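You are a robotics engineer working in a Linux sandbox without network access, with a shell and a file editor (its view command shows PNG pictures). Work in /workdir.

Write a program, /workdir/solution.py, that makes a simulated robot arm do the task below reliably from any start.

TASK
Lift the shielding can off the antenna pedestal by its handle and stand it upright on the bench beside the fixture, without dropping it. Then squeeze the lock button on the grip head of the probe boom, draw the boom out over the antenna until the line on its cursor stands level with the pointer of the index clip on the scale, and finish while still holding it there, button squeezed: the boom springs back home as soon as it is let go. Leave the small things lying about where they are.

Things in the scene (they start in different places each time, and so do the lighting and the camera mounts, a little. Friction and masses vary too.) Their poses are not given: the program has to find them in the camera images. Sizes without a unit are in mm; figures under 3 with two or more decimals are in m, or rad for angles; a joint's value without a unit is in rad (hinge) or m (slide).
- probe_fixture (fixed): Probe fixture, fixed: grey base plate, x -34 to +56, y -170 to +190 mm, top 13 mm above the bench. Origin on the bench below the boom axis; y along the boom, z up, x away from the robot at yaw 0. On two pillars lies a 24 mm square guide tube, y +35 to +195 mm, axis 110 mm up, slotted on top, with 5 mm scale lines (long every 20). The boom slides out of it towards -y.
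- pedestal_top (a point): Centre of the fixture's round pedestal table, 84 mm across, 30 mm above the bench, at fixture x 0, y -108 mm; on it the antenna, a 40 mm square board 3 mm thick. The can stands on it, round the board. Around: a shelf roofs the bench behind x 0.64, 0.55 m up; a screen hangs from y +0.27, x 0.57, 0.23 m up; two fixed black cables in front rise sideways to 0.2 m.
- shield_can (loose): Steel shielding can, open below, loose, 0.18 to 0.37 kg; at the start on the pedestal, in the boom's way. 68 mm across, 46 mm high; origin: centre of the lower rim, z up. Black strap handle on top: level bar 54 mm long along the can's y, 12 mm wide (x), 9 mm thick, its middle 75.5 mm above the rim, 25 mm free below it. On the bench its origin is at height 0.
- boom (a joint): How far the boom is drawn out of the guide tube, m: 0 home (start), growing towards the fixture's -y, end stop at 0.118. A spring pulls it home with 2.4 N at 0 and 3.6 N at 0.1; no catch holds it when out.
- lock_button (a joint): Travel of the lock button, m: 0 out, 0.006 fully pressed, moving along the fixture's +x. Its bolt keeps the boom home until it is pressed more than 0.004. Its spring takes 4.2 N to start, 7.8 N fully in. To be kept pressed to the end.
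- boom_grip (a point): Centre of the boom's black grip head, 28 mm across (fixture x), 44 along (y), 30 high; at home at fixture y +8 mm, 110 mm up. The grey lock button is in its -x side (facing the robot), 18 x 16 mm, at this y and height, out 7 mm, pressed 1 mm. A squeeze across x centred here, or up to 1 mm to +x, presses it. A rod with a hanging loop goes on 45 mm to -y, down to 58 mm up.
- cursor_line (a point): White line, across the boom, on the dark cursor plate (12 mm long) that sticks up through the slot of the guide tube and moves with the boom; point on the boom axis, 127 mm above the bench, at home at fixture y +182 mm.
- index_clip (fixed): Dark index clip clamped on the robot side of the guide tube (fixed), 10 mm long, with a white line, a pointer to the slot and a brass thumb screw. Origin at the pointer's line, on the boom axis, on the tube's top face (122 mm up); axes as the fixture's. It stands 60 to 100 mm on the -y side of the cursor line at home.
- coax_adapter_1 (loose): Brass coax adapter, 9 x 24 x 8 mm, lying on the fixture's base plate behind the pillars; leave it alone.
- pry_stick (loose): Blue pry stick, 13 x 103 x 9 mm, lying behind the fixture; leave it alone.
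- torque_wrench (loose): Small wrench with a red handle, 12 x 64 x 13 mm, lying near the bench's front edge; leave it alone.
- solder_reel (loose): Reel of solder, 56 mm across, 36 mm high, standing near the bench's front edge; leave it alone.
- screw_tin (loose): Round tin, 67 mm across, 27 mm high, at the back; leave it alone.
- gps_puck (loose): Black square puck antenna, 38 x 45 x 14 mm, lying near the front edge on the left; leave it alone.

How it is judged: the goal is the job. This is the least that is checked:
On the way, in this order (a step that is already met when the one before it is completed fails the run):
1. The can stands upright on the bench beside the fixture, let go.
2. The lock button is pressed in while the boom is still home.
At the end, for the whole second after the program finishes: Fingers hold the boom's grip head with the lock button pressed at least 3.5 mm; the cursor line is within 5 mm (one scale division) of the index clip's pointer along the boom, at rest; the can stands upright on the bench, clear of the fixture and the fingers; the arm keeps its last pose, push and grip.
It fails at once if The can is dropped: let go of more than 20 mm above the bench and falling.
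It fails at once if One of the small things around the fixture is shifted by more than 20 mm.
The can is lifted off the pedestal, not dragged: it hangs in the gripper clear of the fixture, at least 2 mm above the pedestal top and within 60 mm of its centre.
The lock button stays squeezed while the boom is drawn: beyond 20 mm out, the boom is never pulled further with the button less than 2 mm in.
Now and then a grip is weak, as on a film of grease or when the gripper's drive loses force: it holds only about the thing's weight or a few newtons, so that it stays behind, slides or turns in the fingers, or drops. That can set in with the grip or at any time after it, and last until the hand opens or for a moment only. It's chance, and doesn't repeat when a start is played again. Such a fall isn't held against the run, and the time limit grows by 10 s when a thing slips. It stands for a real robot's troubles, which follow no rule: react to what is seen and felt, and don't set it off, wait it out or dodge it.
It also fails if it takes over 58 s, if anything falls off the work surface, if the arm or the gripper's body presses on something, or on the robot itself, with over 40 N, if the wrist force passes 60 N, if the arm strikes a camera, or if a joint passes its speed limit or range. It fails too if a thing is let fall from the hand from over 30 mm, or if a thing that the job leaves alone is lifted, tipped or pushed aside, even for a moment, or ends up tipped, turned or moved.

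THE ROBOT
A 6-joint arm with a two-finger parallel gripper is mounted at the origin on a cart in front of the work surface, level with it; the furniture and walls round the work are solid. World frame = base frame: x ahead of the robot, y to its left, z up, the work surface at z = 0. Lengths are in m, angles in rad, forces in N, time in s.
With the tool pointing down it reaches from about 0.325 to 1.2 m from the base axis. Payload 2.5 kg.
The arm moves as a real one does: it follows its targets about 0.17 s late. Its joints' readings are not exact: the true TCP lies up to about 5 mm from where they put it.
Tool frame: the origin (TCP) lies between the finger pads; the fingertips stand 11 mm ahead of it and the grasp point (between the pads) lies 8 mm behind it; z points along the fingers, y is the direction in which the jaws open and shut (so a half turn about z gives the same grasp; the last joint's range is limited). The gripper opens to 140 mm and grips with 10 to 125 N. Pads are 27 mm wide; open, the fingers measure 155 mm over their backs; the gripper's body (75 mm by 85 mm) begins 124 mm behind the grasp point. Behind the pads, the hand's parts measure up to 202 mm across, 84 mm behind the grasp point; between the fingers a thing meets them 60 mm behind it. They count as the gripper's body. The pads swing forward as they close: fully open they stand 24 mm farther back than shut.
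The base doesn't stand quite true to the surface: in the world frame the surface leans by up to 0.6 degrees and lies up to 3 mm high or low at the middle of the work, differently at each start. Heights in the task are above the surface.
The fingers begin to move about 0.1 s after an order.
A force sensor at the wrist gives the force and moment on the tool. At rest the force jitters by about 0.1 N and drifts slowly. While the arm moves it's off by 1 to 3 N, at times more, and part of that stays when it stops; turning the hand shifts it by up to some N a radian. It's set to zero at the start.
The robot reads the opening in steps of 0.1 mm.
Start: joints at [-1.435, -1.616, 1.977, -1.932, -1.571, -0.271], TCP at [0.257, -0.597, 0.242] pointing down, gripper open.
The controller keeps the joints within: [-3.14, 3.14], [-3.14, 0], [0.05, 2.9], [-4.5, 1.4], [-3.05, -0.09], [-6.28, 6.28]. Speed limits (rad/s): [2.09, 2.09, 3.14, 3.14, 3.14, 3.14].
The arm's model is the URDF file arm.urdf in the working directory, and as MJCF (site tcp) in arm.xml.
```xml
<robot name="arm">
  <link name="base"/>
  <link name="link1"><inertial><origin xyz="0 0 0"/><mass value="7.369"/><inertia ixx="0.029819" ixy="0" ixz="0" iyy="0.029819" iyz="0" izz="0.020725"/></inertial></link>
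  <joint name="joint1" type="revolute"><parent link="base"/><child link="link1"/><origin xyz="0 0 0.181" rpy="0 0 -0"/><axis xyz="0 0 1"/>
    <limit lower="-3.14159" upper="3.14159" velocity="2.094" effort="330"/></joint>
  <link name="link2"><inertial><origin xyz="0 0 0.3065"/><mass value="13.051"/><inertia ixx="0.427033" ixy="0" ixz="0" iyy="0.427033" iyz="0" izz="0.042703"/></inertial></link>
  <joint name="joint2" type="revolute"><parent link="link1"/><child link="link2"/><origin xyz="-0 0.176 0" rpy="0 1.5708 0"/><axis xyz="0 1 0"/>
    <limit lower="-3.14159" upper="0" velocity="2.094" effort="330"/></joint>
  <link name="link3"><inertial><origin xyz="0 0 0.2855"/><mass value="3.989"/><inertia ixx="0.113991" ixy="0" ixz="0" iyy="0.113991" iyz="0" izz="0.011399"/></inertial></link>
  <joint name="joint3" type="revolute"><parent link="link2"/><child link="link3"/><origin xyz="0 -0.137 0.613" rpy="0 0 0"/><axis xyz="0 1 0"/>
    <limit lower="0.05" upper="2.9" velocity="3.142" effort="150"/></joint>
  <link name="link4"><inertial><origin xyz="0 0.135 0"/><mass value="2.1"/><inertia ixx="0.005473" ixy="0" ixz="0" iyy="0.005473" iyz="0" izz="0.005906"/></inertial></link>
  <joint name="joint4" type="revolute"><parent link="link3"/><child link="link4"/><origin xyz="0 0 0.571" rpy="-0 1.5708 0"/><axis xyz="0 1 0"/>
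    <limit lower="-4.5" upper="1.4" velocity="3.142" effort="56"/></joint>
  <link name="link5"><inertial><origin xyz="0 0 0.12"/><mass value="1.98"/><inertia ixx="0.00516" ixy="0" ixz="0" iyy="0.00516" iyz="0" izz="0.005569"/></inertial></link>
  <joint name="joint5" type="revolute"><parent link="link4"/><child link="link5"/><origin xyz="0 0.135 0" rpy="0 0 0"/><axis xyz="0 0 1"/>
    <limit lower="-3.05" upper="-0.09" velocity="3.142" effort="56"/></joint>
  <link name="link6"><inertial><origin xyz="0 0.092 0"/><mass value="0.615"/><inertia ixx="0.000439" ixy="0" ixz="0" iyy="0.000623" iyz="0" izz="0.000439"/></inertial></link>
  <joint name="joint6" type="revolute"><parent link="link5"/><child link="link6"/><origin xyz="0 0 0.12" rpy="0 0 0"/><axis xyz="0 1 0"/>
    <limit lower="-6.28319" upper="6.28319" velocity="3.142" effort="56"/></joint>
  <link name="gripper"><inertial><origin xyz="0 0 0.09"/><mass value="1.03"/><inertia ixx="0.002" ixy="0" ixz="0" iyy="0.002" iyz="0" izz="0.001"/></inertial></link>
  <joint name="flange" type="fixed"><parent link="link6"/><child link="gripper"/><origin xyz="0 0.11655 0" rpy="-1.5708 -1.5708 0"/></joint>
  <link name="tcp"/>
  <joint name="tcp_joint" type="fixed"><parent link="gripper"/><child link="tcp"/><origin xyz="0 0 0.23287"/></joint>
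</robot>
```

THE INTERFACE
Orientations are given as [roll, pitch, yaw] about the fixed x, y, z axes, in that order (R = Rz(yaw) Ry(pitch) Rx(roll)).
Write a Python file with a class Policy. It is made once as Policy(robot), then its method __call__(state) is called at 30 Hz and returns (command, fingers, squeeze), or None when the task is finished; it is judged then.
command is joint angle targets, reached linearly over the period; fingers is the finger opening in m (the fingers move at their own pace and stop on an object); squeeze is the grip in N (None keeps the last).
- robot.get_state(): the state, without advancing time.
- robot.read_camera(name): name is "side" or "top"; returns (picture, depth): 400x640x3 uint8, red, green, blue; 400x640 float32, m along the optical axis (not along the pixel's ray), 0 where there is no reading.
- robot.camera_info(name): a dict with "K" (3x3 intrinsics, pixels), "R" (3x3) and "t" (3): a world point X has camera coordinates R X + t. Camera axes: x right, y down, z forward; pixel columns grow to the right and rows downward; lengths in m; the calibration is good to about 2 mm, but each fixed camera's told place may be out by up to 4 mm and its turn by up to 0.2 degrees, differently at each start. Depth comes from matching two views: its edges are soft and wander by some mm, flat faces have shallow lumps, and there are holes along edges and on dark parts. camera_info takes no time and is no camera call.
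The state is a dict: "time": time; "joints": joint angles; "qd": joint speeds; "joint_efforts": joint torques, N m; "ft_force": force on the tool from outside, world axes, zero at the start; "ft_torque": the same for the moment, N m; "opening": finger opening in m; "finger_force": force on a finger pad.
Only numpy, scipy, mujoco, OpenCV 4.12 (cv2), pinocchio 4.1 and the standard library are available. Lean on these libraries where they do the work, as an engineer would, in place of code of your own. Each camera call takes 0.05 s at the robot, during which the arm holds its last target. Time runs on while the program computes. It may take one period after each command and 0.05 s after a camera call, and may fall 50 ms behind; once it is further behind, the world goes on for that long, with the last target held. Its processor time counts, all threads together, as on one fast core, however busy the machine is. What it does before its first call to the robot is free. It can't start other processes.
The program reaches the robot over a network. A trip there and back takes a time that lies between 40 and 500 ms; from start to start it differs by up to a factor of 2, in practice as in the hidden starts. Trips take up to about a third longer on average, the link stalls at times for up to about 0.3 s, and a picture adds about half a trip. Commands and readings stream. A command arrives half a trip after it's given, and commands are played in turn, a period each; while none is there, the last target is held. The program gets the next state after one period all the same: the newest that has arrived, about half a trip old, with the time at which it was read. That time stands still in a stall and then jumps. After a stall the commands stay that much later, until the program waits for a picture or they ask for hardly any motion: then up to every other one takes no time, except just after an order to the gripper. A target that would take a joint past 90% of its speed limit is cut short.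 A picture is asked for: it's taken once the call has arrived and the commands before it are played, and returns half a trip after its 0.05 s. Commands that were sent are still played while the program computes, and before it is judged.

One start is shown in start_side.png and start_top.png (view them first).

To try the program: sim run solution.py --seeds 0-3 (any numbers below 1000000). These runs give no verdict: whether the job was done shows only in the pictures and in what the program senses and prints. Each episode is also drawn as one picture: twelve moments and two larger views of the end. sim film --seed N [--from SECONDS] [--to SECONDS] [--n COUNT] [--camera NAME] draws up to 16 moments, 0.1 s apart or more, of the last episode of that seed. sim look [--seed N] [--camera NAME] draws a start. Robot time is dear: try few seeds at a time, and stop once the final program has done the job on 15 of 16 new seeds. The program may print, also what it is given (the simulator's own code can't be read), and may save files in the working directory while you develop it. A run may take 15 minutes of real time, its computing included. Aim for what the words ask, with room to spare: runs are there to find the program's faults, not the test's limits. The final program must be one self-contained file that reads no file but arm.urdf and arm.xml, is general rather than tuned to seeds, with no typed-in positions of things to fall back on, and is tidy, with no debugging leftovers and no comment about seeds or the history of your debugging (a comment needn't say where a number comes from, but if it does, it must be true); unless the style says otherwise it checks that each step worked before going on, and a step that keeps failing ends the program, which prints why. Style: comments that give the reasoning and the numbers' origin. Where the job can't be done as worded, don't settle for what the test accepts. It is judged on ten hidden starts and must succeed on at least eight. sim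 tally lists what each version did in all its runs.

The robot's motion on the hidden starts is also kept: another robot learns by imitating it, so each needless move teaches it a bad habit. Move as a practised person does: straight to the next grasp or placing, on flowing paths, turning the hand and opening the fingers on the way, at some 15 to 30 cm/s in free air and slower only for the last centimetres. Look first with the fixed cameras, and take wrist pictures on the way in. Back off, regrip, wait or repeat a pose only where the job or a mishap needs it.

View /workdir/start_side.png

View /workdir/start_top.png

```bash
cd /workdir; ls -la; cat arm.xml; sim --help; sim run --help; sim film --help; sim look --help; nproc; python -V
```

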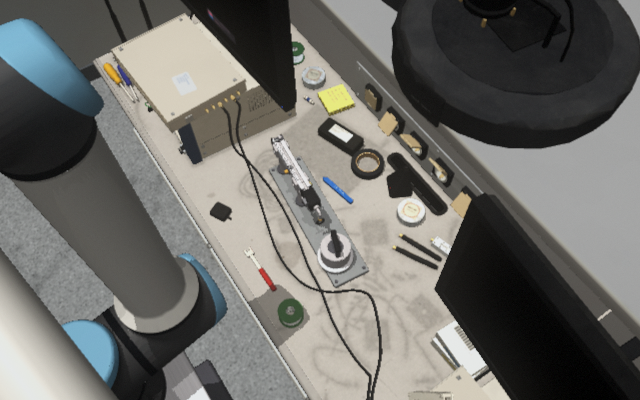

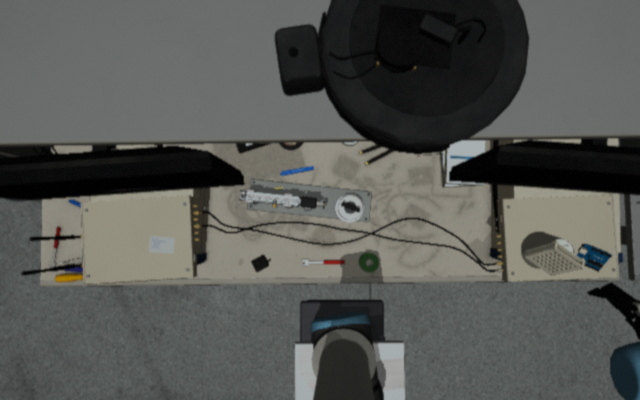

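```text
total 708
drwxr-xr-x  3 agent agent   4096 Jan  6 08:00 .
drwxr-xr-x 23 root  root    4096 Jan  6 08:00 ..
-rw-r--r--  1 agent agent   2862 Jan  1  1970 arm.urdf
-rw-r--r--  1 agent agent   1916 Jan  1  1970 arm.xml
drwxr-xr-x  2 agent agent   4096 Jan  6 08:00 pics
-rw-r--r--  1 agent agent 382596 Jan  1  1970 start_side.png
-rw-r--r--  1 agent agent 318585 Jan  1  1970 start_top.png
<mujoco model="arm">
  <compiler angle="radian" eulerseq="XYZ"/>
  <worldbody>
    <body name="link1" pos="0 0 0.181" euler="0 0 -0">
      <joint name="joint1" axis="0 0 1" range="-3.14159 3.14159" armature="7.39"/>
      <inertial pos="0 0 0" mass="7.369" fullinertia="0.029819 0.029819 0.020725 0 0 0"/>
      <body name="link2" pos="-0 0.176 0" euler="0 1.5708 0">
        <joint name="joint2" axis="0 1 0" range="-3.14159 0" armature="7.4"/>
        <inertial pos="0 0 0.3065" mass="13.051" fullinertia="0.427033 0.427033 0.042703 0 0 0"/>
        <body name="link3" pos="0 -0.137 0.613" euler="0 0 0">
          <joint name="joint3" axis="0 1 0" range="0.05 2.9" armature="2.78"/>
          <inertial pos="0 0 0.2855" mass="3.989" fullinertia="0.113991 0.113991 0.011399 0 0 0"/>
          <body name="link4" pos="0 0 0.571" euler="-0 1.5708 0">
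            <joint name="joint4" axis="0 1 0" range="-4.5 1.4" armature="0.849"/>
            <inertial pos="0 0.135 0" mass="2.1" fullinertia="0.005473 0.005473 0.005906 0 0 0"/>
            <body name="link5" pos="0 0.135 0" euler="0 0 0">
              <joint name="joint5" axis="0 0 1" range="-3.05 -0.09" armature="0.84"/>
              <inertial pos="0 0 0.12" mass="1.98" fullinertia="0.00516 0.00516 0.005569 0 0 0"/>
              <body name="link6" pos="0 0 0.12" euler="0 0 0">
                <joint name="joint6" axis="0 1 0" range="-6.28319 6.28319" armature="0.833"/>
                <inertial pos="0 0.092 0" mass="0.615" fullinertia="0.000439 0.000623 0.000439 0 0 0"/>
                <body name="gripper" pos="0 0.11655 0" euler="-1.5708 -1.5708 0">
                  <inertial pos="0 0 0.090" mass="1.03" diaginertia="0.002 0.002 0.001"/>
                  <site name="tcp" pos="0 0 0.23287"/>
                </body>
              </body>
            </body>
          </body>
        </body>
      </body>
    </body>
  </worldbody>
</mujoco>usage: sim [-h] {run,look,film,tally} ...

positional arguments:
  {run,look,film,tally}

options:
  -h, --help            show this help message and exit
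usage: sim run [-h] [--seeds SEEDS] [--film] program

positional arguments:
  program

options:
  -h, --help     show this help message and exit
  --seeds SEEDS
  --film
usage: sim film [-h] [--seed SEED] [--from START] [--to STOP] [--n N]
                [--camera CAMERA]

options:
  -h, --help       show this help message and exit
  --seed SEED
  --from START
  --to STOP
  --n N
  --camera CAMERA
usage: sim look [-h] [--seed SEED] [--camera CAMERA]

options:
  -h, --help       show this help message and exit
  --seed SEED
  --camera CAMERA
4
Python 3.13.15
```

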